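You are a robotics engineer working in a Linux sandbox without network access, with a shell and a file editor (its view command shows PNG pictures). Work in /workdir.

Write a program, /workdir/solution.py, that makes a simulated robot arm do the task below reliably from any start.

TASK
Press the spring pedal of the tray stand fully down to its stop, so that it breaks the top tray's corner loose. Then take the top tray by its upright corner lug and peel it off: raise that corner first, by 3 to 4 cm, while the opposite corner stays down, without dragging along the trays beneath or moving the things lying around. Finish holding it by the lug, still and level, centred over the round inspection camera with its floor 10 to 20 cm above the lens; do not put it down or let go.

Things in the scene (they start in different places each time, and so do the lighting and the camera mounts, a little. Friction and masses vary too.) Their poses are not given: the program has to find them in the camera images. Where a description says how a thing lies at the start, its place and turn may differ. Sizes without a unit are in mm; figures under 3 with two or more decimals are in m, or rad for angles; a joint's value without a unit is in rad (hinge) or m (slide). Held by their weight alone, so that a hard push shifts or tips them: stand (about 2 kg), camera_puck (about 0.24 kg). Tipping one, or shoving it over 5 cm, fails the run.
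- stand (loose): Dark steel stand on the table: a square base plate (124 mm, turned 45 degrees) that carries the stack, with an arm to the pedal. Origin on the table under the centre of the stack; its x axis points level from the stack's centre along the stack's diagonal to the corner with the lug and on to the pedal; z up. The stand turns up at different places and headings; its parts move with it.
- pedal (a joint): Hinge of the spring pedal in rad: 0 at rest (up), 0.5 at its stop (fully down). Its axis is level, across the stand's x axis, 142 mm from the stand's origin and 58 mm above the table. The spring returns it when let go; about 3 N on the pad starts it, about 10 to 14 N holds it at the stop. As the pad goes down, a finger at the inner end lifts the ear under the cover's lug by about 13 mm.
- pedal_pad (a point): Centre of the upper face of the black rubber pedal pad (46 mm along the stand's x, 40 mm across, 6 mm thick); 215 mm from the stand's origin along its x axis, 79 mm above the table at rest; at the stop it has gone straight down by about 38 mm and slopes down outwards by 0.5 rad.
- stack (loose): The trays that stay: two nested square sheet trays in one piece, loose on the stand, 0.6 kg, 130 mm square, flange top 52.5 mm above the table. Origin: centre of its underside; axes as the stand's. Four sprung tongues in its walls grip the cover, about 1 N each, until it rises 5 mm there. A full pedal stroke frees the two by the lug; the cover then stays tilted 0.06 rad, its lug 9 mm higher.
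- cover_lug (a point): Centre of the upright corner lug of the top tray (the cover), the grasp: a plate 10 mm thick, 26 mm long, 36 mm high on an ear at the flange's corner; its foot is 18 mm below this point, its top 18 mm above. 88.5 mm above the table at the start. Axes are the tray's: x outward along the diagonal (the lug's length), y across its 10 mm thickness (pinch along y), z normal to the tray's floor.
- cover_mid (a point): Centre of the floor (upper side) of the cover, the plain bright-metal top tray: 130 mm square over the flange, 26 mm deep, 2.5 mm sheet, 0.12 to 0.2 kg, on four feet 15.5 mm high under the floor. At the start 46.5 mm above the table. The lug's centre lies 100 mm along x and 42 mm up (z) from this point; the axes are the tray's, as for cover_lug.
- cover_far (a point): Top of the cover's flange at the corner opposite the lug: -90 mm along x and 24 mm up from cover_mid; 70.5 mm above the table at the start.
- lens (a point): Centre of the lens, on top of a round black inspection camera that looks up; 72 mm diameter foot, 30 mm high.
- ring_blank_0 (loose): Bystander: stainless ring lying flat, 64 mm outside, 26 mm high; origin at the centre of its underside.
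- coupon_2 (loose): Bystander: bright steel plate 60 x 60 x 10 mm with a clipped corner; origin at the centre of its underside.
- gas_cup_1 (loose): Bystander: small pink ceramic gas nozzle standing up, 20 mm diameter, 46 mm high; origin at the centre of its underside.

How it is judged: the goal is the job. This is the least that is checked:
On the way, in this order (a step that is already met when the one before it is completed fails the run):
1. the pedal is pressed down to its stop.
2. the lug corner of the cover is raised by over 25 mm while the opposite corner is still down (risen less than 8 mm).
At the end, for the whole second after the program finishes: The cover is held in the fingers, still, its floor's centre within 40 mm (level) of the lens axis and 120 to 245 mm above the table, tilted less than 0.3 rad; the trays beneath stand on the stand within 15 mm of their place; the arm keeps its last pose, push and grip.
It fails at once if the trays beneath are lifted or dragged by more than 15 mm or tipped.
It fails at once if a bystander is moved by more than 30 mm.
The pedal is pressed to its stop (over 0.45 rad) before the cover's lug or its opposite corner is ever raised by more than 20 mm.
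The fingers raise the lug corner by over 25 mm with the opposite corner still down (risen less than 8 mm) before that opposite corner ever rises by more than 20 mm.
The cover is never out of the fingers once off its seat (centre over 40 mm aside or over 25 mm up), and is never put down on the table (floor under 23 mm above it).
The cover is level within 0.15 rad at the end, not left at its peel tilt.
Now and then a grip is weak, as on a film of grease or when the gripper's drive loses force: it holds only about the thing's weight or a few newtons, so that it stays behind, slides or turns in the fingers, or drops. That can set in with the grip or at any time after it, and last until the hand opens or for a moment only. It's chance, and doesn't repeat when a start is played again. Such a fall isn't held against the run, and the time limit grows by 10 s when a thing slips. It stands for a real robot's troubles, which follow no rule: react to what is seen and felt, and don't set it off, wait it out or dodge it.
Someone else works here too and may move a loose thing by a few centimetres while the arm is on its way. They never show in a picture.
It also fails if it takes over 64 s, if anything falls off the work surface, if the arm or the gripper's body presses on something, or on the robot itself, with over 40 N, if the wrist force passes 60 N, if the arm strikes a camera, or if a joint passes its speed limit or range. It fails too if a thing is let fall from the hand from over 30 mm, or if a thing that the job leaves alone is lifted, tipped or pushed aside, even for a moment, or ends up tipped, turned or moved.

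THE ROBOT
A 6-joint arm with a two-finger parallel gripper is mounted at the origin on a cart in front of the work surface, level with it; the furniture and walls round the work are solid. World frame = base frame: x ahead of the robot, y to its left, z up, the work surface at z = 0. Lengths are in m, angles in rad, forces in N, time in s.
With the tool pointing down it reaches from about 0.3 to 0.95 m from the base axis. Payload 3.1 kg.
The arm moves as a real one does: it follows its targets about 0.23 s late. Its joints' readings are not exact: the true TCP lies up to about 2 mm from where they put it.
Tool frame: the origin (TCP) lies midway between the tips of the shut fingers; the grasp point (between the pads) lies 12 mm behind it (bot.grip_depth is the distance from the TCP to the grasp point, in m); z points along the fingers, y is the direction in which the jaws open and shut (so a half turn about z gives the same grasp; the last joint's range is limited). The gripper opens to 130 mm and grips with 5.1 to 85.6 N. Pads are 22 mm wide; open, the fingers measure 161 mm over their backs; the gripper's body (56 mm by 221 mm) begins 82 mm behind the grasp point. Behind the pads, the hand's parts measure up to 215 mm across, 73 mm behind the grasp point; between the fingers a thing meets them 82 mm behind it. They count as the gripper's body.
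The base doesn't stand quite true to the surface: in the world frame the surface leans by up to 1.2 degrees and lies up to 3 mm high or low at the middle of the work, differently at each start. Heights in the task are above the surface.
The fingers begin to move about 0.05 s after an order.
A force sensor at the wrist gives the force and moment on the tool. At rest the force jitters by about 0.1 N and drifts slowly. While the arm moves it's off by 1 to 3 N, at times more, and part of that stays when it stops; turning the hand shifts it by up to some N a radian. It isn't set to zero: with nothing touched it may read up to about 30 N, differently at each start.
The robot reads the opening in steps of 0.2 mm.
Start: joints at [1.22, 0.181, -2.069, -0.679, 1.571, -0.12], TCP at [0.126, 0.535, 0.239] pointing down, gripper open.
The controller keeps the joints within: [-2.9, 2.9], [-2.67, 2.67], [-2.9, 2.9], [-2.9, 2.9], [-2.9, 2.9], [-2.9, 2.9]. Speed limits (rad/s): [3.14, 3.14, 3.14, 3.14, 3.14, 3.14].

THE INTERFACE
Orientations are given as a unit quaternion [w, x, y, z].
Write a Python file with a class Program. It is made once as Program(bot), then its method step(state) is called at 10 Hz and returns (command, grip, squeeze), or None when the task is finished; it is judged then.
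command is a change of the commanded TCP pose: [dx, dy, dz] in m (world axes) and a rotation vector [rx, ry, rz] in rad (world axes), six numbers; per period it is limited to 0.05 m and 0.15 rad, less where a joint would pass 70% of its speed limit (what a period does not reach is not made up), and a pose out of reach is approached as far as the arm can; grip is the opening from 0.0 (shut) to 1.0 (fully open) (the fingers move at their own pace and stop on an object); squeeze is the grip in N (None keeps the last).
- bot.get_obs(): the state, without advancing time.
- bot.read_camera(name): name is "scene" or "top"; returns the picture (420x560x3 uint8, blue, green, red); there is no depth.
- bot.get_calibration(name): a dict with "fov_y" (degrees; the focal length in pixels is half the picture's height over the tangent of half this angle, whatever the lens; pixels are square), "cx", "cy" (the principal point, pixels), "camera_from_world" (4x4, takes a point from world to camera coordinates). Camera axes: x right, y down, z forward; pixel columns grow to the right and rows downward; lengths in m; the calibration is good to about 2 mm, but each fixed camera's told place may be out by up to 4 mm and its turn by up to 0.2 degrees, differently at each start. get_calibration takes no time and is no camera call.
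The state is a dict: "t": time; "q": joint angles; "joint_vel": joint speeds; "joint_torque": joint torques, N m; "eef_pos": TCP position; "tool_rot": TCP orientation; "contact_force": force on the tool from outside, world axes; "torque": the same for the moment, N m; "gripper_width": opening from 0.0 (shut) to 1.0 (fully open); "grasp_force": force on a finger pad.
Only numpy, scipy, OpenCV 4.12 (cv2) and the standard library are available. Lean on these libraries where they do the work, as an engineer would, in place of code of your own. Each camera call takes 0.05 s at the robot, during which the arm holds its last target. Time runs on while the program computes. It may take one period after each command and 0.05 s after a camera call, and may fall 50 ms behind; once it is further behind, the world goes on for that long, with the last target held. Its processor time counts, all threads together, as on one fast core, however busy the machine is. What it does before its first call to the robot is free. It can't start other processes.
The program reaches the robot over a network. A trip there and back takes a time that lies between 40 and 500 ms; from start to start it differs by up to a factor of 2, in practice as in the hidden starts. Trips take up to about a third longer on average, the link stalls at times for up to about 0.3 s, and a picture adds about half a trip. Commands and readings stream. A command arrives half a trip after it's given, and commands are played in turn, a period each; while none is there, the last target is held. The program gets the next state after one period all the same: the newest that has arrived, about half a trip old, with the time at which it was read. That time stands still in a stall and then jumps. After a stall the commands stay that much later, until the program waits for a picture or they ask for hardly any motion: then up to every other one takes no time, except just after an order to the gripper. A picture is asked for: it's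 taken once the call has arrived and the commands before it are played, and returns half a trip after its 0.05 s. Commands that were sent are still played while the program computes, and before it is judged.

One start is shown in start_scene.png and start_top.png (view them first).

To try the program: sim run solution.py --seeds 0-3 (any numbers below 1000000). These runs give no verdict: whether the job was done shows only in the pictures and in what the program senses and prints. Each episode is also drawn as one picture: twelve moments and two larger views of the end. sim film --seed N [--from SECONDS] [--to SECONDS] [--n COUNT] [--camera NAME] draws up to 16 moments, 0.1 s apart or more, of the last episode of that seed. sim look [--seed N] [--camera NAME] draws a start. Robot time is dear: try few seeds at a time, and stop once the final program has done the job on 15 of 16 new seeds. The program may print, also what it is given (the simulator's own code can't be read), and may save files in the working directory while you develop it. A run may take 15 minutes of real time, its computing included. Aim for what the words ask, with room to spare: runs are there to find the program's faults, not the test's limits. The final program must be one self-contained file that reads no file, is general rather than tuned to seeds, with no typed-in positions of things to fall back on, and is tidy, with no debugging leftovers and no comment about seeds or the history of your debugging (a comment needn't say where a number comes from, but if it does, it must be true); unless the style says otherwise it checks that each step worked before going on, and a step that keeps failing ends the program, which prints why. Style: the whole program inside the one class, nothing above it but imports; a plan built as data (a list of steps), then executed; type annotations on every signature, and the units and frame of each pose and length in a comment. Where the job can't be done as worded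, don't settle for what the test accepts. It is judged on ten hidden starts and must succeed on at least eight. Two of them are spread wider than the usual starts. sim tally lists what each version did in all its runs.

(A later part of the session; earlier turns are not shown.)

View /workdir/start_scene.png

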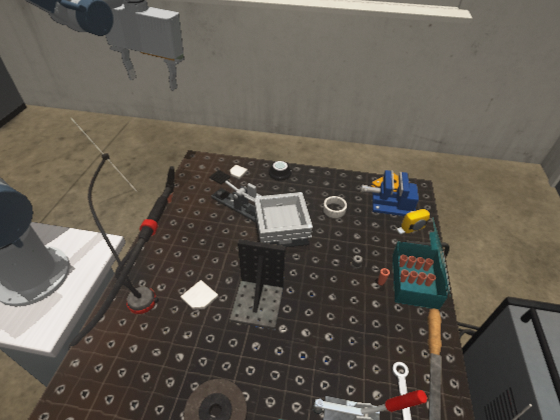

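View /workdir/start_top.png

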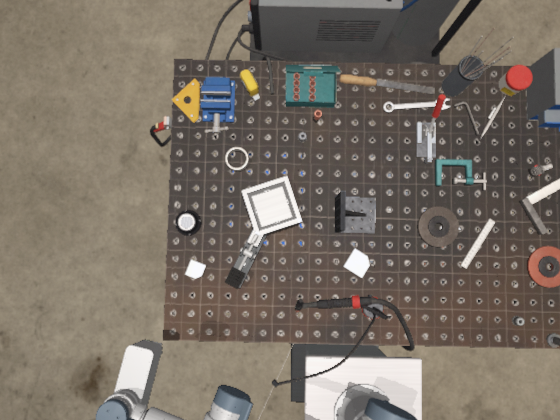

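```bash
cd /workdir; cat > exp1.txt <<'E'
    def setup(s):
        s.gen=s.run(); s.grip=1.0; s.squeeze=20.; s.log=[]; s.shots=[]; s.tag=''
    def step(s,st):
        if not hasattr(s,'gen'):
            s.setup(); s.st=st; s.cmd=s.tcp()
        s.st=st
        s.log.append((s.tag,st,s.cmd.copy(),s.grip))
        try: T=next(s.gen)
        except StopIteration:
            import pickle; pickle.dump((s.log,s.shots),open('/workdir/data/exp.pkl','wb')); return None
        c=np.r_[T[:3,3]-s.cmd[:3,3],s.turn_between(s.cmd,T)]; s.cmd=T.copy()
        return c,s.grip,s.squeeze
    def tcp(s):
        return s.pose(s.st['eef_pos'],Rotation.from_quat(np.roll(s.st['tool_rot'],-1)).as_rotvec())
    def move(s,T,v=.3,w=1.):
        A=s.cmd.copy(); d=T[:3,3]-A[:3,3]; r=s.turn_between(A,T)
        n=int(np.ceil(max(.3,np.linalg.norm(d)/v*1.57,np.linalg.norm(r)/w*1.57)*10))
        for k in range(1,n+1):
            u=.5-.5*np.cos(np.pi*k/n); B=s.pose(turn=u*r)@A; B[:3,3]=A[:3,3]+u*d; yield B
    def wait(s,n):
        for _ in range(n): yield s.cmd
    def look(s):
        V=[s.snap('top'),s.snap('scene')]; s.shots.append((s.tag,[tuple(v) for v in V],s.tcp())); return V
    def run(s):
        np.set_printoptions(precision=4,suppress=True,linewidth=200)
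        V=s.look(); c=s.spot_cover(V[0],.0465)[0]
        c=s.refine(V[:1],c,[1,1,1e-4,1e-3,1e-3,1]); c=s.refine(V,c,[1,1,.004,.012,.012,1],True)
        lens,_=s.spot_lens(V[0],(.55,.15,.03),.5)
        h=s.heading(c); print(c,h)
        def down(p,yaw):
            return s.pose(p,(0,0,yaw))@s.pose(turn=(np.pi,0,0))
        pad=s.place(c,(.215,0,.079-.0465)); print('pad',pad)
        H=lambda z: down(pad+[0,0,z],h-np.pi+np.radians(60))
        s.grip=0.; s.tag='go'
        yield from s.move(H(.13)); yield from s.move(H(.02),.2); yield from s.wait(8)
        s.tag='hover';V=s.look(); print(s.refine(V,c,[1]*6)[:3,3]); yield from s.wait(3)
        f0=s.st['contact_force'].copy(); s.tag='press'
        z=.02
        while z>-.025: z-=.002; yield H(z)
        yield from s.wait(6)
        while z>-.06 and s.st['contact_force'][2]-f0[2]<19: z-=.0004; yield H(z)
        yield from s.wait(8); s.tag='down'; V=s.look(); c1=s.refine(V,c@s.pitched((-.05,0,-.018),.08),[1]*6); print(np.linalg.inv(c)@c1)
        yield from s.move(H(.0),.08); yield from s.move(H(.09),.2)
        c1=c@s.pitched((-.05,0,-.018),.06)
        G=lambda c,z: c@s.pose((.1,0,.042-.0115+z),(0,0,np.pi))@s.pose(turn=(np.pi,0,0))
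        s.grip=.35; s.tag='tolug'
        yield from s.move(G(c1,.06)); yield from s.wait(7)
        s.tag='lughover';V=s.look(); c1=s.refine(V,c1,[1]*6); print(np.linalg.inv(c)@c1,s.match(V,c1[None]))
        yield from s.move(G(c1,0),.08); yield from s.wait(8); s.look()
        s.tag='close'; s.grip=0; s.squeeze=5.1; yield from s.wait(15); s.squeeze=70; s.tag='squeeze'; yield from s.wait(8); s.look()
        s.tag='peel'
        for k in range(1,21): yield G(c1@s.pitched((-.055,0,-.018),.17*k/20),0)
        yield from s.wait(8); c2=c1@s.pitched((-.055,0,-.018),.17); V=s.look(); c3=s.refine(V,c2,[1]*6); print(np.linalg.inv(c2)@c3,s.match(V,c3[None]))
        s.tag='lift'; c2=s.pose((0,0,.05))@c2; yield from s.move(G(c2,0),.06); yield from s.wait(8);V=s.look(); c3=s.refine(V,c2,[1]*6); print(np.linalg.inv(c2)@c3,s.match(V,c3[None]))
        s.tag='level'; c2=s.pose((*c[:2,3],.17),(0,0,h)); yield from s.move(G(c2,0),.1,.4)
        s.tag='carry';c2=s.pose(lens+[0,0,.15],(0,0,h)); yield from s.move(G(c2,0),.15); yield from s.wait(10);V=s.look(); c3=s.refine(V,c2,[1]*6); print(np.linalg.inv(c2)@c3,s.match(V,c3[None]))
E
cat head.txt consts0.txt vision.txt exp1.txt > exp1.py; sim run exp1.py --seeds 3
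cat > pl.py <<'E'
import pickle,numpy as np,sys
np.set_printoptions(precision=2,suppress=True,linewidth=220)
L,S=pickle.load(open(sys.argv[1],'rb'))[:2]
f0=L[0][1]['contact_force'];m0=L[0][1]['torque']
for i,(tag,st,c,g) in enumerate(L):
    if len(sys.argv)>2 and not float(sys.argv[2])<=st['t']<=float(sys.argv[3]): continue
    print(f"{tag[:9]:9s} {st['t']:.2f} z{c[2,3]*1e3:.1f}",(st['eef_pos']-c[:3,3])*1e3,'F',st['contact_force']-f0,'M',st['torque']-m0,f"w{st['gripper_width']*130:.1f} g{st['grasp_force']:.1f}")
E
python pl.py data/exp.pkl
```

```text
seed 3: ran (33.99 s, 0.3 s of it while the program computed)
  peaks (forces smoothed over 0.04 s; joint_speed as a share of its limit): {'wrist_N': 28.37, 'joint_speed': 0.26}; upsets: ['camera_puck was moved 25 mm at 3.1 s']
  printed:
    [[-0.9979 -0.0602 -0.0219  0.5558]
     [ 0.0602 -0.9982 -0.0018  0.2612]
     [-0.0217 -0.0031  0.9998  0.0468]
     [ 0.      0.      0.      1.    ]] 3.0813898589699336
    pad [0.3406 0.2741 0.0746]
    [0.5559 0.2612 0.0469]
    [[ 0.9964  0.0205 -0.0827  0.001 ]
     [-0.0194  0.9997  0.0143  0.    ]
     [ 0.083  -0.0126  0.9965  0.0048]
     [ 0.      0.      0.      1.    ]]
    [[ 0.9983  0.0139 -0.0561  0.0011]
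     [-0.0138  0.9999  0.0021  0.0002]
     [ 0.0561 -0.0013  0.9984  0.0033]
     [ 0.      0.      0.      1.    ]] [0.6704]
    [[ 1.     -0.0032  0.0043  0.0015]
     [ 0.0032  1.      0.0003 -0.0015]
     [-0.0043 -0.0003  1.     -0.0009]
     [ 0.      0.      0.      1.    ]] [0.5223]
    [[ 1.     -0.0069  0.0011  0.0012]
     [ 0.0069  1.     -0.0025 -0.0016]
     [-0.0011  0.0025  1.     -0.0006]
     [ 0.      0.      0.      1.    ]] [0.5295]
    [[ 0.9998 -0.0144 -0.01    0.0001]
     [ 0.0144  0.9999 -0.005  -0.0002]
     [ 0.0101  0.0049  0.9999 -0.0013]
     [ 0.      0.      0.      1.    ]] [0.7481]
seed 3 drawn, picture: /workdir/pics/film_9_3.png
1 run
          0.00 z233.9 [0. 0. 0.] F [0. 0. 0.] M [0. 0. 0.] w130.0 g0.0
go        0.62 z233.7 [-1.61  1.97  0.23] F [-0.11 -0.04  0.02] M [ 0.  0. -0.] w130.0 g0.0
go        0.72 z233.0 [-6.44  7.81  0.93] F [ 0.04 -0.13  0.  ] M [ 0.   -0.   -0.01] w117.8 g0.0
go        0.81 z232.0 [-14.06  17.27   2.36] F [-0.28  0.56 -0.73] M [ 0.05  0.02 -0.01] w95.2 g0.0
go        0.92 z230.5 [-22.68  28.24   5.23] F [-0.45  0.87 -0.32] M [ 0.04  0.02 -0.01] w63.2 g0.0
go        1.02 z228.7 [-31.4   38.5    7.28] F [-0.41  0.89 -0.26] M [ 0.04  0.02 -0.  ] w33.4 g0.0
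go        1.12 z226.6 [-39.55  47.89   8.93] F [-1.5   1.36 -0.65] M [ 0.1   0.19 -0.01] w6.6 g0.0
go        1.21 z224.3 [-45.88  56.74  10.34] F [-0.4   0.21 -0.2 ] M [ 0.03  0.04 -0.01] w1.0 g0.0
go        1.32 z221.8 [-48.24  60.42  10.95] F [-0.32  0.23  0.39] M [0.02 0.02 0.  ] w0.5 g0.0
go        1.42 z219.3 [-52.74  66.37  11.68] F [0.14 0.19 0.05] M [0.01 0.02 0.01] w0.5 g0.0
go        1.52 z216.7 [-54.46  69.01  12.04] F [-0.8  -0.38 -0.68] M [ 0.01  0.01 -0.01] w0.5 g0.0
go        1.62 z214.3 [-54.38  69.5   12.14] F [-0.5   0.19  0.71] M [-0.01  0.02  0.  ] w0.5 g0.0
go        1.73 z212.0 [-49.97  65.36  11.83] F [ 1.79 -0.68  1.  ] M [-0.05 -0.08  0.01] w0.5 g0.0
go        1.82 z209.9 [-49.39  64.4   11.71] F [ 0.13 -0.13 -0.22] M [-0.01  0.02 -0.01] w0.5 g0.0
go        1.92 z208.1 [-45.43  59.37  11.14] F [ 0.53 -0.9  -1.01] M [-0.03 -0.01 -0.  ] w0.5 g0.0
go        2.02 z206.6 [-39.95  52.36  10.34] F [-0.17  0.55  0.45] M [-0.04 -0.01  0.  ] w0.5 g0.0
go        2.12 z205.5 [-33.15  43.66   9.36] F [-0.44 -0.69  0.39] M [-0.05 -0.02 -0.01] w0.5 g0.0
go        2.22 z204.9 [-25.27  33.58   8.2 ] F [ 0.36 -0.35  0.2 ] M [-0.05 -0.03 -0.01] w0.5 g0.0
go        2.33 z204.6 [-15.82  21.54   6.93] F [ 0.91 -0.41 -0.14] M [-0.06 -0.02  0.  ] w0.5 g0.0
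go        2.42 z201.3 [-8.47 12.37  9.61] F [ 0.44 -1.06  0.23] M [-0.07 -0.02 -0.01] w0.5 g0.0
go        2.52 z191.8 [-3.96  7.07 18.89] F [-0.1  -0.55  0.49] M [-0.06 -0.02 -0.01] w0.5 g0.0
go        2.62 z177.1 [-1.73  4.6  31.53] F [ 0.37 -0.2   0.14] M [-0.04  0.   -0.  ] w0.5 g0.0
go        2.73 z159.2 [-0.77  3.67 43.81] F [ 0.51 -0.14  0.65] M [-0.03  0.01 -0.  ] w0.5 g0.0
go        2.82 z140.1 [-0.3   3.34 53.91] F [ 0.16 -0.12  0.55] M [-0.03  0.01 -0.  ] w0.5 g0.0
go        2.92 z122.1 [ 0.11  3.26 58.23] F [-0.3   0.07 -0.07] M [-0.02  0.02  0.  ] w0.5 g0.0
go        3.02 z107.5 [ 0.34  3.27 56.3 ] F [-0.02 -0.38 -0.1 ] M [-0.03  0.    0.  ] w0.5 g0.0
go        3.12 z98.0 [ 0.38  3.22 46.85] F [-0.96  0.28 -0.61] M [-0.02  0.01 -0.  ] w0.5 g0.0
go        3.23 z94.6 [ 0.19  3.07 33.84] F [-0.07 -0.76 -0.56] M [-0.03  0.    0.  ] w0.5 g0.0
go        3.32 z94.6 [-0.09  2.85 21.61] F [ 0.38 -0.74 -0.57] M [-0.03  0.    0.01] w0.5 g0.0
go        3.41 z94.6 [-0.4   2.67 13.2 ] F [-0.11 -0.24 -0.66] M [-0.02  0.01 -0.  ] w0.5 g0.0
go        3.52 z94.6 [-0.49  2.69  7.88] F [-0.   -0.11 -0.41] M [-0.03  0.   -0.  ] w0.5 g0.0
go        3.62 z94.6 [-0.44  2.79  6.11] F [-0.12 -0.23 -0.4 ] M [-0.02  0.01 -0.01] w0.5 g0.0
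go        3.72 z94.6 [-0.41  2.84  5.41] F [-0.28 -0.21 -0.16] M [-0.02  0.01 -0.  ] w0.5 g0.0
go        3.82 z94.6 [-0.44  2.86  5.05] F [-0.   -0.02  0.01] M [-0.03  0.    0.  ] w0.5 g0.0
go        3.92 z94.6 [-0.47  2.86  4.84] F [-0.05  0.11  0.  ] M [-0.02  0.01  0.  ] w0.5 g0.0
go        4.02 z94.6 [-0.51  2.85  4.73] F [-0.01  0.09 -0.09] M [-0.02  0.01  0.  ] w0.5 g0.0
hover     4.46 z94.6 [-0.55  2.84  4.6 ] F [-0.37  0.03 -0.  ] M [-0.02  0.01 -0.  ] w0.5 g0.0
hover     4.57 z94.6 [-0.57  2.83  4.59] F [-0.26  0.08  0.12] M [-0.03  0.01 -0.  ] w0.5 g0.0
hover     4.65 z94.6 [-0.56  2.83  4.59] F [-0.23  0.04  0.07] M [-0.02  0.01  0.  ] w0.5 g0.0
press     4.77 z92.6 [-0.58  2.83  6.58] F [-0.23  0.03  0.07] M [-0.02  0.01  0.01] w0.5 g0.0
press     4.86 z90.6 [-0.49  2.88  8.54] F [-0.09  0.23  0.27] M [-0.01 -0.    0.  ] w0.5 g0.0
press     4.96 z88.6 [-0.52  2.86  9.7 ] F [-0.27 -0.06 -0.09] M [-0.03  0.01  0.  ] w0.5 g0.0
press     5.06 z86.6 [-0.56  2.84 10.21] F [ 0.26 -0.2  -0.01] M [-0.03 -0.   -0.  ] w0.5 g0.0
press     5.17 z84.6 [-0.57  2.83 10.26] F [ 0.15 -0.09 -0.32] M [-0.03  0.01  0.01] w0.5 g0.0
press     5.27 z82.6 [-0.55  2.78 10.33] F [ 0.17 -0.04 -0.36] M [-0.02  0.   -0.01] w0.5 g0.0
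press     5.37 z80.6 [-0.52  2.76 10.4 ] F [ 0.22 -0.11  0.13] M [-0.03  0.01  0.  ] w0.5 g0.0
press     5.46 z78.6 [-0.51  2.77 10.66] F [ 0.15 -0.13  0.17] M [-0.03 -0.   -0.01] w0.5 g0.0
press     5.57 z76.6 [-0.52  2.78 10.55] F [ 0.28 -0.02  0.12] M [-0.02  0.    0.  ] w0.5 g0.0
press     5.67 z74.6 [-0.5   2.78 10.57] F [-0.02 -0.11  0.2 ] M [-0.03  0.   -0.01] w0.5 g0.0
press     5.76 z72.6 [-0.5   2.77 10.74] F [ 0.22 -0.09  0.32] M [-0.02  0.   -0.  ] w0.5 g0.0
press     5.87 z70.6 [-0.5   2.77 10.59] F [ 0.05  0.05 -0.1 ] M [-0.03  0.01 -0.  ] w0.5 g0.0
press     5.96 z68.6 [-0.5   2.78 10.75] F [ 0.21 -0.22 -0.09] M [-0.03  0.01 -0.01] w0.5 g0.0
press     6.06 z66.6 [-0.5   2.78 10.75] F [-0.28 -0.1   0.29] M [-0.02  0.    0.  ] w0.5 g0.0
press     6.16 z64.6 [-0.5   2.78 10.76] F [ 0.01 -0.28  0.17] M [-0.02 -0.   -0.01] w0.5 g0.0
press     6.26 z62.6 [-0.8   2.88 10.79] F [-2.73 -1.17  3.89] M [-0.32  0.56 -0.01] w0.5 g1.9
press     6.36 z60.6 [-1.29  3.07 10.66] F [-3.66 -1.81  3.99] M [-0.43  0.76 -0.  ] w0.5 g2.3
press     6.47 z58.6 [-1.42  3.8  10.7 ] F [-3.3  -2.06  5.35] M [-0.42  0.7  -0.01] w0.5 g2.8
press     6.56 z56.6 [-1.62  4.19 10.91] F [-3.78 -2.07  5.82] M [-0.44  0.76  0.  ] w0.5 g3.0
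press     6.67 z54.6 [-1.83  4.6  10.79] F [-3.6  -1.98  6.23] M [-0.43  0.77 -0.  ] w0.5 g3.3
press     6.77 z52.6 [-1.96  4.92 10.85] F [-3.89 -1.58  6.55] M [-0.37  0.85 -0.  ] w0.5 g3.5
press     6.87 z50.6 [-2.13  4.94 10.81] F [-5.39 -1.24  6.59] M [-0.23  1.09  0.02] w0.5 g3.9
press     6.96 z48.6 [-2.26  4.94 10.94] F [-5.99 -0.84  7.08] M [-0.19  1.21  0.02] w0.5 g4.2
press     7.06 z48.6 [-2.36  4.96  8.92] F [-6.12 -1.12  7.6 ] M [-0.16  1.29  0.02] w0.5 g4.4
press     7.16 z48.6 [-2.25  5.05  7.07] F [-5.66 -0.56  7.41] M [-0.06  1.16  0.02] w0.5 g4.5
press     7.26 z48.6 [-2.16  5.11  5.87] F [-5.58 -0.58  7.48] M [-0.06  1.17  0.03] w0.5 g4.6
press     7.32 z48.6 [-2.15  5.11  5.48] F [-5.94 -0.49  7.51] M [-0.05  1.18  0.03] w0.5 g4.6
press     7.46 z48.6 [-2.14  5.11  5.05] F [-6.08 -0.54  7.56] M [-0.05  1.2   0.03] w0.5 g4.6
press     7.56 z48.6 [-2.14  5.12  4.95] F [-5.93 -0.57  7.58] M [-0.06  1.19  0.03] w0.5 g4.6
press     7.67 z48.2 [-2.14  5.12  5.3 ] F [-5.94 -0.55  7.68] M [-0.06  1.2   0.03] w0.5 g4.6
press     7.77 z47.8 [-2.15  5.13  5.67] F [-5.93 -0.6   7.65] M [-0.07  1.2   0.02] w0.5 g4.6
press     7.86 z47.4 [-2.14  5.12  5.92] F [-6.02 -0.64  7.76] M [-0.06  1.2   0.02] w0.5 g4.7
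press     7.97 z47.0 [-2.13  5.12  6.02] F [-5.46 -0.46  7.41] M [-0.03  1.11  0.03] w0.5 g4.5
press     8.05 z46.6 [-2.09  5.15  6.15] F [-5.61 -0.61  7.76] M [-0.06  1.15  0.03] w0.5 g4.6
press     8.16 z46.2 [-2.07  5.15  6.16] F [-5.81 -0.63  7.66] M [-0.07  1.16  0.02] w0.5 g4.7
press     8.27 z45.8 [-2.06  5.15  6.13] F [-5.7  -0.63  7.9 ] M [-0.07  1.15  0.03] w0.5 g4.7
press     8.36 z45.4 [-2.06  5.15  6.18] F [-5.65 -0.71  7.94] M [-0.08  1.15  0.03] w0.5 g4.7
press     8.45 z45.0 [-2.05  5.16  6.22] F [-5.72 -0.74  7.92] M [-0.09  1.15  0.02] w0.5 g4.8
press     8.57 z44.6 [-2.03  5.17  6.18] F [-5.6  -0.61  7.82] M [-0.09  1.14  0.03] w0.5 g4.8
press     8.66 z44.2 [-2.01  5.16  6.22] F [-5.58 -0.47  7.96] M [-0.1   1.13  0.03] w0.5 g4.8
press     8.76 z43.8 [-1.98  5.19  6.23] F [-5.48 -0.39  7.91] M [-0.09  1.09  0.03] w0.5 g4.8
press     8.87 z43.4 [-1.96  5.19  6.22] F [-5.54 -0.62  7.88] M [-0.11  1.09  0.03] w0.5 g4.8
press     8.97 z43.0 [-1.94  5.2   6.23] F [-5.18 -0.68  8.02] M [-0.12  1.07  0.03] w0.5 g4.8
press     9.07 z42.6 [-1.91  5.21  6.25] F [-5.18 -0.49  8.18] M [-0.13  1.06  0.03] w0.5 g4.9
press     9.16 z42.2 [-1.89  5.21  6.31] F [-5.21 -0.82  8.35] M [-0.14  1.04  0.02] w0.5 g4.9
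press     9.27 z41.8 [-1.86  5.23  6.29] F [-5.39 -0.93  8.47] M [-0.16  1.03  0.03] w0.5 g4.9
press     9.37 z41.4 [-1.83  5.22  6.31] F [-5.38 -0.95  8.47] M [-0.18  1.    0.02] w0.5 g4.9
press     9.47 z41.0 [-1.81  5.24  6.33] F [-5.2  -1.14  8.66] M [-0.19  0.99  0.02] w0.5 g4.9
press     9.57 z40.6 [-1.77  5.25  6.34] F [-4.85 -1.31  8.91] M [-0.21  0.96  0.02] w0.5 g5.0
press     9.66 z40.2 [-1.74  5.24  6.4 ] F [-4.82 -1.22  8.83] M [-0.23  0.94  0.01] w0.5 g5.0
press     9.76 z39.8 [-1.71  5.25  6.42] F [-4.66 -1.37  9.09] M [-0.25  0.92  0.02] w0.5 g5.0
press     9.86 z39.4 [-1.67  5.27  6.45] F [-4.74 -1.47  8.92] M [-0.27  0.9   0.01] w0.5 g5.0
press     9.96 z39.0 [-1.64  5.29  6.48] F [-4.55 -1.59  9.11] M [-0.29  0.86  0.01] w0.5 g5.0
press     10.06 z38.6 [-1.6   5.29  6.5 ] F [-4.42 -1.45  9.18] M [-0.31  0.84  0.01] w0.5 g5.0
press     10.16 z38.2 [-1.57  5.29  6.52] F [-4.15 -1.73  9.25] M [-0.34  0.81  0.01] w0.5 g5.0
press     10.26 z37.8 [-1.52  5.31  6.55] F [-4.07 -2.22  9.39] M [-0.36  0.78  0.01] w0.5 g5.0
press     10.37 z37.4 [-1.47  5.32  6.55] F [-4.28 -2.02  9.18] M [-0.38  0.76  0.  ] w0.5 g5.0
press     10.46 z37.0 [-1.42  5.34  6.62] F [-4.3  -2.2   9.43] M [-0.4   0.73  0.  ] w0.5 g5.0
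press     10.56 z36.6 [-1.38  5.34  6.65] F [-3.88 -1.97  9.53] M [-0.41  0.71  0.  ] w0.5 g5.1
press     10.67 z36.2 [-1.33  5.33  6.63] F [-3.72 -2.22  9.5 ] M [-0.41  0.68 -0.01] w0.5 g5.1
press     10.76 z35.8 [-1.28  5.34  6.7 ] F [-3.63 -2.09  9.44] M [-0.4   0.67  0.  ] w0.5 g5.1
press     10.86 z35.4 [-1.21  5.33  6.73] F [-3.46 -1.98  9.8 ] M [-0.4   0.65 -0.01] w0.5 g5.1
press     10.97 z35.0 [-1.15  5.33  6.73] F [-3.5  -1.93  9.92] M [-0.38  0.64  0.  ] w0.5 g5.1
press     11.06 z34.6 [-1.09  5.34  6.84] F [-4.2  -2.3  11.55] M [-0.45  0.75  0.  ] w0.5 g5.9
press     11.08 z34.2 [-1.08  5.34  7.17] F [-4.2  -2.41 11.91] M [-0.48  0.8  -0.  ] w0.5 g6.3
press     11.27 z33.8 [-0.88  5.56  7.27] F [-5.43 -3.   15.38] M [-0.56  0.97 -0.  ] w0.5 g8.0
press     11.37 z33.4 [-0.77  5.78  7.57] F [-5.98 -2.77 16.93] M [-0.53  1.09  0.01] w0.5 g8.8
press     11.46 z33.0 [-0.6   5.93  7.86] F [-6.62 -2.4  18.13] M [-0.41  1.19  0.01] w0.5 g9.6
press     11.57 z32.6 [-0.55  5.94  8.09] F [-7.85 -3.09 20.91] M [-0.57  1.39  0.01] w0.5 g11.0
press     11.67 z32.6 [-0.34  6.15  7.98] F [-7.87 -2.15 22.14] M [-0.33  1.43  0.03] w0.5 g11.6
press     11.77 z32.6 [-0.09  6.35  7.87] F [-8.66 -2.06 24.05] M [-0.25  1.54  0.03] w0.5 g12.6
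press     11.86 z32.6 [0.12 6.52 7.78] F [-8.78 -1.9  25.15] M [-0.24  1.58  0.03] w0.5 g13.2
press     11.96 z32.6 [0.26 6.64 7.73] F [-8.86 -1.66 25.85] M [-0.22  1.61  0.04] w0.5 g13.5
press     12.06 z32.6 [0.31 6.67 7.7 ] F [-9.   -1.8  26.28] M [-0.22  1.61  0.04] w0.5 g13.6
press     12.16 z32.6 [0.33 6.68 7.68] F [-9.   -1.85 26.2 ] M [-0.22  1.62  0.04] w0.5 g13.7
press     12.26 z32.6 [0.33 6.69 7.68] F [-8.93 -1.84 26.45] M [-0.24  1.63  0.04] w0.5 g13.7
press     12.37 z32.6 [0.34 6.69 7.67] F [-9.06 -1.95 26.46] M [-0.24  1.63  0.04] w0.5 g13.7
down      12.89 z33.9 [0.35 6.7  6.42] F [-9.08 -1.97 26.36] M [-0.24  1.63  0.04] w0.5 g13.8
down      12.98 z37.6 [0.34 6.69 2.76] F [-9.03 -1.89 26.44] M [-0.24  1.64  0.04] w0.5 g13.8
down      13.09 z43.1 [ 0.29  6.65 -2.65] F [-6.63 -0.23 22.5 ] M [0.07 1.15 0.04] w0.5 g11.5
down      13.18 z50.0 [-0.16  6.32 -8.69] F [0.92 3.57 9.9 ] M [ 0.81 -0.32  0.03] w0.5 g4.4
down      13.28 z57.3 [ -0.78   5.98 -13.46] F [0.14 2.8  8.98] M [ 0.76 -0.17  0.04] w0.5 g4.1
down      13.38 z64.1 [ -1.24   5.71 -15.86] F [-0.01  2.67  8.03] M [ 0.71 -0.03  0.03] w0.5 g3.8
down      13.48 z69.7 [ -1.48   5.54 -15.65] F [0.54 2.78 6.04] M [ 0.63 -0.09  0.03] w0.5 g3.0
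down      13.58 z73.4 [ -1.33   5.49 -12.78] F [1.69 1.88 3.56] M [ 0.46 -0.48  0.01] w0.5 g2.1
down      13.68 z74.6 [-1.2   4.95 -7.97] F [1.74 1.69 3.42] M [ 0.41 -0.41  0.02] w0.5 g1.5
down      13.78 z78.1 [-1.3   3.83 -6.49] F [1.15 0.64 2.91] M [ 0.23 -0.32  0.  ] w0.5 g1.1
down      13.89 z87.8 [ -1.27   2.75 -12.51] F [-0.12 -0.15  0.12] M [-0.   -0.01  0.  ] w0.5 g0.0
down      13.99 z102.4 [ -1.06   1.08 -24.16] F [-0.27 -0.02 -0.66] M [-0.01  0.01  0.  ] w0.5 g0.0
down      14.08 z119.6 [ -0.8    1.29 -36.02] F [-0.71  0.2  -0.67] M [-0.01  0.   -0.  ] w0.5 g0.0
down      14.18 z136.9 [ -0.62   1.4  -43.93] F [-0.01 -0.18 -0.76] M [-0.03  0.   -0.  ] w0.5 g0.0
down      14.28 z151.5 [ -0.38   1.57 -45.62] F [ 0.38  0.09 -0.6 ] M [-0.02  0.01 -0.  ] w0.5 g0.0
down      14.38 z161.2 [ -0.07   1.74 -40.12] F [-0.04  0.11  0.3 ] M [-0.02  0.01 -0.01] w0.5 g0.0
down      14.49 z164.6 [  0.13   1.87 -26.8 ] F [ 0.26  0.26 -0.15] M [-0.02  0.01  0.  ] w0.5 g0.0
tolug     14.59 z164.5 [ -0.89   1.93 -13.37] F [ 0.03 -0.42  0.52] M [-0.02  0.01  0.01] w0.5 g0.0
tolug     14.68 z163.9 [-4.07  2.03 -4.3 ] F [-0.25 -0.27  0.47] M [-0.02  0.02 -0.  ] w6.9 g0.0
tolug     14.78 z163.1 [-9.08  2.48  1.31] F [-0.2  -0.19  0.25] M [-0.03  0.04  0.01] w30.5 g0.0
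tolug     14.89 z162.0 [-14.37   3.12   4.89] F [-0.53 -0.18  0.1 ] M [-0.02  0.03  0.  ] w44.1 g0.0
tolug     14.99 z160.6 [-19.34   3.73   7.63] F [-0.36 -0.2  -0.07] M [-0.02  0.03  0.  ] w45.3 g0.0
tolug     15.08 z158.9 [-24.46   4.21   9.19] F [-0.76 -0.66 -0.03] M [-0.03  0.03  0.  ] w45.4 g0.0
tolug     15.19 z157.2 [-27.97   4.43  10.04] F [-0.   -0.04  0.34] M [-0.02  0.02  0.  ] w45.4 g0.0
tolug     15.29 z155.3 [-31.03   4.66  10.65] F [-0.99 -0.68  0.01] M [-0.02  0.02  0.  ] w45.4 g0.0
tolug     15.39 z153.4 [-33.07   4.82  11.05] F [ 0.39  0.48 -0.31] M [-0.03  0.01  0.01] w45.4 g0.0
tolug     15.48 z151.5 [-34.86   4.94  11.38] F [ 0.09 -0.12  0.31] M [-0.02  0.01  0.01] w45.4 g0.0
tolug     15.58 z149.8 [-34.61   4.83  11.37] F [-0.58  0.64 -0.49] M [-0.01  0.    0.01] w45.4 g0.0
tolug     15.68 z148.2 [-33.23   4.7   11.15] F [ 0.58  0.01 -0.39] M [-0.02 -0.01  0.01] w45.4 g0.0
tolug     15.79 z146.8 [-29.9    4.47  10.59] F [ 0.56 -0.16 -0.6 ] M [-0.03 -0.02  0.  ] w45.4 g0.0
tolug     15.89 z145.6 [-26.47   4.23   9.98] F [ 0.3  -0.54 -0.57] M [-0.03 -0.02  0.01] w45.4 g0.0
tolug     15.98 z144.8 [-22.9    3.96   9.35] F [ 0.59 -1.3  -0.55] M [-0.03 -0.04  0.01] w45.4 g0.0
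tolug     16.08 z144.2 [-17.73   3.59   8.43] F [-0.25 -0.12 -1.35] M [-0.03 -0.04  0.01] w45.4 g0.0
tolug     16.19 z144.1 [-11.49   3.15   7.35] F [ 0.31 -0.87 -0.28] M [-0.03 -0.05  0.01] w45.4 g0.0
tolug     16.29 z144.1 [-6.54  2.81  6.46] F [ 0.07 -0.51  0.24] M [-0.03 -0.05  0.01] w45.4 g0.0
tolug     16.38 z144.1 [-3.58  2.67  5.87] F [ 0.03 -0.48  0.  ] M [-0.02 -0.05  0.01] w45.4 g0.0
tolug     16.49 z144.1 [-1.82  2.68  5.28] F [-0.12 -0.42 -0.37] M [-0.03 -0.04  0.01] w45.4 g0.0
tolug     16.58 z144.1 [-1.14  2.72  4.99] F [-0.26 -0.14 -0.31] M [-0.03 -0.03  0.02] w45.4 g0.0
tolug     16.68 z144.1 [-0.84  2.77  4.78] F [-0.24 -0.35 -0.3 ] M [-0.03 -0.03  0.01] w45.4 g0.0
tolug     16.78 z144.1 [-0.7   2.81  4.68] F [-0.29 -0.36 -0.28] M [-0.02 -0.03  0.01] w45.4 g0.0
tolug     16.88 z144.1 [-0.65  2.82  4.62] F [-0.41 -0.38 -0.38] M [-0.02 -0.03  0.01] w45.4 g0.0
lughover  17.34 z143.0 [-0.49  2.79  5.59] F [-0.31 -0.21 -0.15] M [-0.03 -0.03  0.01] w45.4 g0.0
lughover  17.43 z140.0 [-0.26  2.7   8.54] F [-0.38 -0.29 -0.1 ] M [-0.03 -0.03  0.01] w45.4 g0.0
lughover  17.53 z135.3 [ 0.01  2.53 12.73] F [-0.26 -0.42 -0.17] M [-0.03 -0.03  0.01] w45.4 g0.0
lughover  17.64 z129.1 [ 1.52  2.81 17.95] F [ 0.48 -0.19  0.56] M [-0.   -0.06  0.01] w45.4 g0.0
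lughover  17.73 z121.8 [ 2.03  2.62 22.33] F [ 0.43 -0.15  0.24] M [-0.02 -0.03  0.01] w45.4 g0.0
lughover  17.83 z114.0 [ 1.96  2.13 25.03] F [-0.12  0.27  0.16] M [-0.02 -0.04  0.01] w45.4 g0.0
lughover  17.93 z106.3 [ 1.95  1.74 26.57] F [ 0.13 -0.19  0.04] M [-0.03 -0.04  0.02] w45.4 g0.0
lughover  18.03 z99.0 [ 1.77  1.78 26.79] F [-0.03 -0.86  0.32] M [-0.03 -0.03  0.01] w45.4 g0.0
lughover  18.13 z92.8 [ 1.46  1.93 25.53] F [ 0.18 -0.88  0.38] M [-0.03 -0.03  0.02] w45.4 g0.0
lughover  18.24 z88.0 [ 1.05  2.16 22.32] F [ 0.62 -0.25 -0.15] M [-0.02 -0.03  0.01] w45.4 g0.0
lughover  18.33 z85.0 [ 0.68  2.33 19.14] F [0.07 0.2  0.27] M [-0.03 -0.03  0.01] w45.4 g0.0
lughover  18.43 z84.0 [ 0.26  2.52 14.48] F [-0.13 -0.3   0.1 ] M [-0.03 -0.04  0.01] w45.4 g0.0
lughover  18.54 z84.0 [-0.17  2.65  9.74] F [ 0.21 -0.06 -0.18] M [-0.02 -0.03  0.01] w45.4 g0.0
lughover  18.64 z84.0 [-0.39  2.75  7.01] F [ 0.12 -0.14 -0.29] M [-0.03 -0.03  0.02] w45.4 g0.0
lughover  18.74 z84.0 [-0.45  2.82  5.67] F [-0.07 -0.13 -0.25] M [-0.03 -0.03  0.02] w45.4 g0.0
lughover  18.83 z84.0 [-0.46  2.85  5.15] F [ 0.28 -0.25 -0.09] M [-0.02 -0.03  0.01] w45.4 g0.0
lughover  18.94 z84.0 [-0.48  2.86  4.86] F [ 0.19 -0.22  0.1 ] M [-0.02 -0.03  0.02] w45.4 g0.0
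lughover  19.04 z84.0 [-0.5   2.86  4.74] F [ 0.06 -0.28 -0.01] M [-0.03 -0.03  0.02] w45.4 g0.0
lughover  19.14 z84.0 [-0.53  2.84  4.67] F [ 0.03 -0.3  -0.18] M [-0.02 -0.03  0.01] w45.4 g0.0
lughover  19.24 z84.0 [-0.54  2.83  4.64] F [ 0.05 -0.27  0.06] M [-0.03 -0.03  0.01] w45.4 g0.0
close     19.68 z84.0 [-0.55  2.83  4.59] F [ 0.08 -0.26  0.07] M [-0.03 -0.03  0.01] w45.4 g0.0
close     19.77 z84.0 [-0.56  2.83  4.58] F [ 0.05 -0.4   0.05] M [-0.03 -0.03  0.02] w35.3 g0.0
close     19.88 z84.0 [-0.56  2.79  4.57] F [ 0.54 -0.88 -0.32] M [-0.14 -0.06 -0.16] w10.1 g6.9
close     19.98 z84.0 [-0.55  2.78  4.57] F [-0.09 -0.7   0.15] M [-0.17 -0.02 -0.07] w10.1 g5.1
close     20.08 z84.0 [-0.57  2.76  4.55] F [-0.15 -0.76  0.33] M [-0.17  0.   -0.06] w10.1 g5.1
close     20.18 z84.0 [-0.56  2.78  4.57] F [-0.09 -0.79  0.13] M [-0.17 -0.01 -0.07] w10.1 g5.1
close     20.27 z84.0 [-0.56  2.78  4.57] F [-0.18 -0.76  0.23] M [-0.17  0.   -0.07] w10.1 g5.1
close     20.38 z84.0 [-0.55  2.77  4.57] F [-0.25 -0.77  0.21] M [-0.16  0.   -0.07] w10.1 g5.1
close     20.48 z84.0 [-0.55  2.77  4.58] F [-0.16 -0.85  0.12] M [-0.17 -0.   -0.07] w10.1 g5.1
close     20.58 z84.0 [-0.56  2.78  4.57] F [-0.08 -0.84  0.21] M [-0.16 -0.01 -0.06] w10.1 g5.1
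close     20.67 z84.0 [-0.55  2.78  4.58] F [-0.19 -0.89  0.18] M [-0.16 -0.   -0.07] w10.1 g5.1
close     20.78 z84.0 [-0.55  2.79  4.58] F [-0.17 -0.94  0.17] M [-0.17 -0.01 -0.07] w10.1 g5.1
close     20.88 z84.0 [-0.55  2.77  4.57] F [-0.09 -0.8   0.22] M [-0.16  0.   -0.06] w10.1 g5.1
close     20.98 z84.0 [-0.56  2.78  4.56] F [-0.13 -0.81  0.18] M [-0.16 -0.   -0.07] w10.1 g5.1
close     21.07 z84.0 [-0.55  2.78  4.57] F [-0.18 -0.81  0.22] M [-0.16 -0.   -0.06] w10.1 g5.1
squeeze   21.18 z84.0 [-0.51  2.6   4.56] F [ 1.39 -2.23 -1.02] M [-0.68 -0.27 -0.38] w9.6 g70.2
squeeze   21.28 z84.0 [-0.55  2.73  4.57] F [-0.28 -0.59  0.46] M [-0.07 -0.    0.01] w9.6 g69.9
squeeze   21.38 z84.0 [-0.57  2.75  4.56] F [ 0.16 -0.63  0.26] M [-0.11 -0.08 -0.01] w9.6 g69.9
squeeze   21.48 z84.0 [-0.56  2.74  4.56] F [ 0.29 -0.64  0.18] M [-0.1  -0.06 -0.  ] w9.6 g69.9
squeeze   21.57 z84.0 [-0.56  2.74  4.57] F [ 0.18 -0.48  0.26] M [-0.1  -0.07 -0.01] w9.6 g69.9
squeeze   21.68 z84.0 [-0.56  2.75  4.57] F [ 0.16 -0.56  0.29] M [-0.1  -0.07 -0.01] w9.6 g69.9
squeeze   21.77 z84.0 [-0.57  2.74  4.56] F [ 0.17 -0.58  0.29] M [-0.1  -0.07 -0.01] w9.6 g69.9
squeeze   21.88 z84.0 [-0.55  2.74  4.56] F [ 0.25 -0.58  0.25] M [-0.1  -0.07 -0.01] w9.6 g69.9
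peel      22.32 z85.3 [-1.03  2.77  3.25] F [ 0.27 -0.51  0.32] M [-0.1  -0.07 -0.01] w9.6 g69.9
peel      22.43 z86.6 [-1.51  2.84  1.96] F [ 0.34 -0.74  0.23] M [-0.15 -0.11 -0.01] w9.6 g69.9
peel      22.52 z87.9 [-2.28  2.92  0.44] F [ 1.36 -1.28  3.39] M [-0.22 -0.61 -0.03] w9.6 g69.9
peel      22.62 z89.2 [-2.69  3.06 -0.26] F [ 1.35 -1.18  1.69] M [-0.22 -0.73 -0.07] w9.6 g69.9
peel      22.73 z90.5 [-2.79  3.15 -0.17] F [ 0.87 -0.98  1.7 ] M [-0.22 -0.56 -0.08] w9.6 g69.9
peel      22.82 z91.8 [-2.9   3.14 -0.19] F [ 0.09 -0.93  1.34] M [-0.2  -0.41 -0.04] w9.6 g69.9
peel      22.92 z93.0 [-2.92  3.09 -0.08] F [-0.35 -0.63  1.31] M [-0.19 -0.26 -0.02] w9.6 g69.9
peel      23.02 z94.3 [-2.82  3.03  0.16] F [-0.18 -0.83  0.64] M [-0.16 -0.16 -0.01] w9.6 g69.9
peel      23.12 z95.6 [-2.77  3.    0.23] F [-0.73 -0.62  0.45] M [-0.14 -0.1   0.01] w9.6 g69.9
peel      23.22 z96.8 [-2.8   3.01  0.2 ] F [-0.82 -0.44  0.44] M [-0.1   0.03 -0.  ] w9.6 g69.9
peel      23.32 z98.1 [-2.79  3.05  0.35] F [-1.09 -0.8   0.21] M [-0.1   0.1  -0.01] w9.6 g69.9
peel      23.42 z99.3 [-2.88  3.15  0.29] F [-1.31 -0.72 -0.29] M [-0.12  0.13 -0.02] w9.6 g69.9
peel      23.52 z100.6 [-2.79  3.14  0.37] F [-1.28 -0.48 -0.47] M [-0.08  0.12 -0.  ] w9.6 g69.9
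peel      23.62 z101.8 [-2.71  3.12  0.52] F [-0.8  -0.3  -0.69] M [-0.08  0.13  0.01] w9.6 g69.9
peel      23.72 z103.1 [-2.77  3.14  0.45] F [-1.25 -0.26 -0.85] M [-0.09  0.13  0.  ] w9.6 g69.9
peel      23.82 z104.3 [-2.69  3.1   0.59] F [-1.05 -0.23 -0.75] M [-0.08  0.13  0.01] w9.6 g69.9
peel      23.92 z105.5 [-2.68  3.03  0.54] F [-1.11 -0.16 -0.99] M [-0.07  0.13  0.01] w9.6 g69.9
peel      24.02 z106.7 [-2.73  3.06  0.57] F [-0.9  -0.22 -1.14] M [-0.07  0.14  0.01] w9.6 g69.9
peel      24.12 z108.0 [-2.79  3.08  0.57] F [-1.32 -0.27 -1.57] M [-0.1   0.16  0.01] w9.6 g69.9
peel      24.23 z109.2 [-2.78  3.09  0.71] F [-1.62 -0.45 -1.31] M [-0.1   0.19  0.  ] w9.6 g69.9
peel      24.32 z109.2 [-2.16  3.09  1.94] F [-1.39 -0.34 -1.54] M [-0.12  0.19 -0.  ] w9.6 g69.9
peel      24.42 z109.2 [-1.56  3.07  3.03] F [-1.51 -0.44 -1.66] M [-0.1   0.22  0.  ] w9.6 g69.9
peel      24.52 z109.2 [-1.08  3.02  3.88] F [-1.41 -0.55 -1.63] M [-0.08  0.24  0.  ] w9.6 g69.9
peel      24.62 z109.2 [-0.95  3.05  4.2 ] F [-1.24 -0.55 -1.83] M [-0.11  0.19 -0.01] w9.6 g69.9
peel      24.73 z109.2 [-0.85  3.02  4.38] F [-1.5  -0.52 -1.88] M [-0.1   0.21  0.  ] w9.6 g69.9
peel      24.82 z109.2 [-0.83  3.03  4.43] F [-1.41 -0.53 -1.92] M [-0.11  0.2  -0.  ] w9.6 g69.9
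peel      24.92 z109.2 [-0.79  3.04  4.48] F [-1.51 -0.49 -1.92] M [-0.11  0.22 -0.  ] w9.6 g69.9
peel      25.02 z109.2 [-0.78  2.99  4.51] F [-1.65 -0.28 -1.8 ] M [-0.08  0.29  0.01] w9.6 g69.9
lift      25.48 z109.8 [-0.67  3.03  3.95] F [-1.73 -0.33 -1.77] M [-0.08  0.29  0.02] w9.6 g69.9
lift      25.57 z111.6 [-0.65  3.04  2.12] F [-1.8  -0.24 -2.03] M [-0.08  0.29  0.01] w9.6 g69.9
lift      25.68 z114.6 [-0.65  2.94 -0.5 ] F [-1.49 -0.49 -1.93] M [-0.06  0.25  0.02] w9.6 g69.9
lift      25.77 z118.6 [-0.6   2.85 -3.49] F [-1.19 -0.17 -2.12] M [-0.05  0.15  0.02] w9.6 g69.9
lift      25.87 z123.3 [ 0.16  2.55 -5.93] F [ 0.24 -0.52 -1.85] M [-0.03 -0.2   0.02] w9.6 g69.9
lift      25.97 z128.6 [ 0.48  1.77 -8.31] F [ 0.46 -0.24 -2.88] M [-0.04 -0.17  0.02] w9.6 g69.9
lift      26.07 z134.2 [ 0.51  1.4  -9.81] F [-0.48  0.11 -2.52] M [-0.   -0.17  0.01] w9.6 g69.9
lift      26.17 z139.7 [  0.24   1.69 -11.22] F [ 0.47 -0.04 -1.9 ] M [-0.02 -0.17  0.02] w9.6 g69.9
lift      26.27 z145.0 [  0.36   1.47 -11.  ] F [ 0.29  0.05 -1.87] M [-0.04 -0.18  0.01] w9.6 g69.9
lift      26.38 z149.8 [  0.16   1.8  -10.42] F [ 0.46 -0.83 -2.07] M [-0.04 -0.18  0.01] w9.6 g69.9
lift      26.48 z153.7 [-0.08  2.21 -9.07] F [ 0.25 -0.14 -1.96] M [-0.03 -0.18  0.02] w9.6 g69.9
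lift      26.57 z156.7 [-0.27  2.51 -7.03] F [-0.26 -0.46 -1.54] M [-0.04 -0.18  0.02] w9.6 g69.9
lift      26.67 z158.5 [-0.39  2.7  -4.74] F [ 0.27 -0.32 -1.81] M [-0.05 -0.18  0.02] w9.6 g69.9
lift      26.77 z159.2 [-0.48  2.82 -1.37] F [ 0.43 -0.35 -2.07] M [-0.03 -0.18  0.01] w9.6 g69.9
lift      26.88 z159.2 [-0.53  2.85  1.33] F [ 0.2  -0.37 -1.69] M [-0.04 -0.18  0.03] w9.6 g69.9
lift      26.98 z159.2 [-0.56  2.85  3.03] F [ 0.19 -0.35 -1.86] M [-0.03 -0.18  0.02] w9.6 g69.9
lift      27.07 z159.2 [-0.61  2.84  3.81] F [ 0.18 -0.45 -2.02] M [-0.05 -0.19  0.01] w9.6 g69.9
lift      27.17 z159.2 [-0.63  2.81  4.21] F [ 0.15 -0.45 -2.07] M [-0.04 -0.19  0.02] w9.6 g69.9
lift      27.27 z159.2 [-0.64  2.83  4.38] F [-0.03 -0.39 -2.02] M [-0.04 -0.18  0.02] w9.6 g69.9
lift      27.37 z159.2 [-0.61  2.83  4.47] F [ 0.15 -0.51 -2.  ] M [-0.04 -0.18  0.02] w9.6 g69.9
lift      27.48 z159.2 [-0.61  2.82  4.49] F [-0.04 -0.38 -2.12] M [-0.05 -0.18  0.02] w9.6 g69.9
lift      27.57 z159.2 [-0.6   2.84  4.53] F [-0.03 -0.46 -2.3 ] M [-0.05 -0.17  0.02] w9.6 g69.9
level     28.02 z160.4 [-0.25  2.86  3.32] F [ 0.07 -0.65 -2.12] M [-0.04 -0.18  0.01] w9.6 g69.9
level     28.12 z164.0 [ 0.73  2.88 -0.19] F [ 0.01 -0.67 -2.4 ] M [-0.05 -0.18  0.01] w9.6 g69.9
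level     28.23 z169.5 [ 2.35  3.1  -4.56] F [ 0.03 -0.81 -3.27] M [-0.07 -0.14  0.01] w9.6 g69.9
level     28.32 z176.2 [ 4.46  3.26 -8.61] F [ 0.65 -0.25 -1.86] M [-0.04 -0.2   0.02] w9.6 g69.9
level     28.42 z183.4 [  5.08   3.08 -12.77] F [ 0.69 -0.16 -2.  ] M [-0.04 -0.14  0.02] w9.6 g69.9
level     28.52 z190.2 [  5.08   3.03 -14.1 ] F [ 0.56  0.4  -2.53] M [-0.04 -0.1   0.02] w9.6 g69.9
level     28.62 z195.7 [  4.86   3.04 -13.99] F [ 0.19 -0.21 -2.49] M [-0.03 -0.05  0.02] w9.6 g69.9
level     28.73 z199.3 [  3.86   3.11 -10.62] F [ 0.07 -0.1  -1.84] M [-0.02  0.02  0.01] w9.6 g69.9
level     28.82 z200.5 [ 2.5   3.09 -6.06] F [-0.23 -0.04 -2.12] M [-0.01  0.08  0.02] w9.6 g69.9
carry     28.92 z200.5 [ 1.25  2.5  -1.7 ] F [-0.32 -0.26 -2.16] M [-0.04  0.11  0.02] w9.6 g69.9
carry     29.02 z200.7 [0.52 0.37 1.43] F [ 0.32 -0.35 -1.69] M [-0.02  0.15  0.02] w9.6 g69.9
carry     29.11 z200.9 [ 0.87 -3.98  2.78] F [ 0.04 -0.24 -1.71] M [-0.01  0.16  0.01] w9.6 g69.9
carry     29.22 z201.2 [ 2.09 -9.69  3.36] F [ 0.42 -0.78 -1.96] M [-0.04  0.13  0.01] w9.6 g69.9
carry     29.32 z201.5 [  2.62 -15.75   3.1 ] F [ 0.01 -0.76 -1.44] M [-0.05  0.15  0.01] w9.6 g69.9
carry     29.42 z202.0 [  2.68 -20.19   3.21] F [ 0.34 -0.61 -1.47] M [-0.02  0.18  0.02] w9.6 g69.9
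carry     29.52 z202.5 [  4.68 -24.39   4.02] F [ 0.05 -1.02 -1.67] M [-0.04  0.12  0.01] w9.6 g69.9
carry     29.62 z203.0 [  5.59 -27.74   3.74] F [ 0.38 -0.67 -2.37] M [-0.05  0.15  0.01] w9.6 g69.9
carry     29.68 z203.6 [  7.14 -35.24   3.22] F [ 0.45 -0.47 -2.23] M [-0.04  0.15  0.02] w9.6 g69.9
carry     29.82 z204.2 [  7.22 -35.05   3.01] F [ 0.27 -0.35 -2.29] M [-0.02  0.15  0.01] w9.6 g69.9
carry     29.92 z204.8 [  7.77 -37.42   2.79] F [ 1.47 -1.04 -1.71] M [-0.03  0.15  0.02] w9.6 g69.9
carry     30.02 z205.5 [  8.17 -39.12   2.67] F [ 0.08 -0.35 -1.2 ] M [-0.03  0.15  0.02] w9.6 g69.9
carry     30.12 z206.2 [  8.17 -38.96   2.65] F [ 0.72 -0.62 -1.46] M [-0.02  0.16  0.02] w9.6 g69.9
carry     30.22 z206.8 [  8.47 -40.33   2.59] F [-0.08 -0.72 -1.7 ] M [-0.02  0.16  0.02] w9.6 g69.9
carry     30.32 z207.4 [  8.16 -38.67   2.65] F [-0.17 -0.75 -2.26] M [-0.01  0.16  0.02] w9.6 g69.9
carry     30.42 z208.0 [  8.16 -38.61   2.65] F [ 0.37 -1.49 -2.15] M [-0.01  0.16  0.02] w9.6 g69.9
carry     30.52 z208.5 [  7.52 -35.55   2.79] F [ 0.   -0.57 -2.36] M [0.   0.16 0.02] w9.6 g69.9
carry     30.62 z209.0 [  6.99 -32.98   2.92] F [ 0.09 -0.93 -1.43] M [0.01 0.16 0.02] w9.6 g69.9
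carry     30.73 z209.5 [  6.31 -29.81   3.05] F [ 0.33 -0.57 -1.04] M [0.   0.16 0.03] w9.6 g69.9
carry     30.82 z209.8 [  5.52 -26.07   3.21] F [ 0.06 -0.04 -1.04] M [0.02 0.16 0.01] w9.6 g69.9
carry     30.93 z210.1 [  4.63 -21.83   3.41] F [ 0.46 -0.37 -1.6 ] M [0.02 0.16 0.02] w9.6 g69.9
carry     31.01 z210.3 [  3.95 -18.62   3.58] F [ 0.11  0.13 -1.95] M [0.02 0.16 0.02] w9.6 g69.9
carry     31.12 z210.5 [  2.58 -12.19   3.85] F [-0.   -0.18 -1.55] M [0.02 0.17 0.02] w9.6 g69.9
carry     31.22 z210.5 [ 1.58 -7.37  4.1 ] F [-0.19  0.22 -1.73] M [0.02 0.17 0.02] w9.6 g69.9
carry     31.32 z210.5 [ 0.54 -2.43  4.32] F [ 0.44 -0.43 -1.79] M [0.02 0.16 0.02] w9.6 g69.9
carry     31.43 z210.5 [-0.04  0.32  4.44] F [ 0.11 -0.19 -1.65] M [0.01 0.17 0.02] w9.6 g69.9
carry     31.51 z210.5 [-0.28  1.52  4.51] F [ 0.18  0.02 -1.92] M [0.01 0.16 0.02] w9.6 g69.9
carry     31.62 z210.5 [-0.4   2.28  4.55] F [ 0.13 -0.34 -1.82] M [-0.    0.16  0.01] w9.6 g69.9
carry     31.73 z210.5 [-0.45  2.54  4.57] F [ 0.29 -0.46 -1.74] M [-0.    0.16  0.01] w9.6 g69.9
carry     31.82 z210.5 [-0.48  2.66  4.58] F [ 0.08 -0.54 -1.7 ] M [-0.01  0.16  0.01] w9.6 g69.9
carry     31.92 z210.5 [-0.51  2.72  4.58] F [ 0.23 -0.47 -1.87] M [-0.01  0.16  0.01] w9.6 g69.9
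carry     32.02 z210.5 [-0.53  2.75  4.57] F [ 0.13 -0.43 -1.82] M [-0.    0.16  0.02] w9.6 g69.9
carry     32.12 z210.5 [-0.54  2.78  4.57] F [ 0.15 -0.45 -1.79] M [-0.01  0.16  0.02] w9.6 g69.9
carry     32.22 z210.5 [-0.55  2.79  4.58] F [ 0.15 -0.49 -1.78] M [-0.01  0.16  0.01] w9.6 g69.9
```

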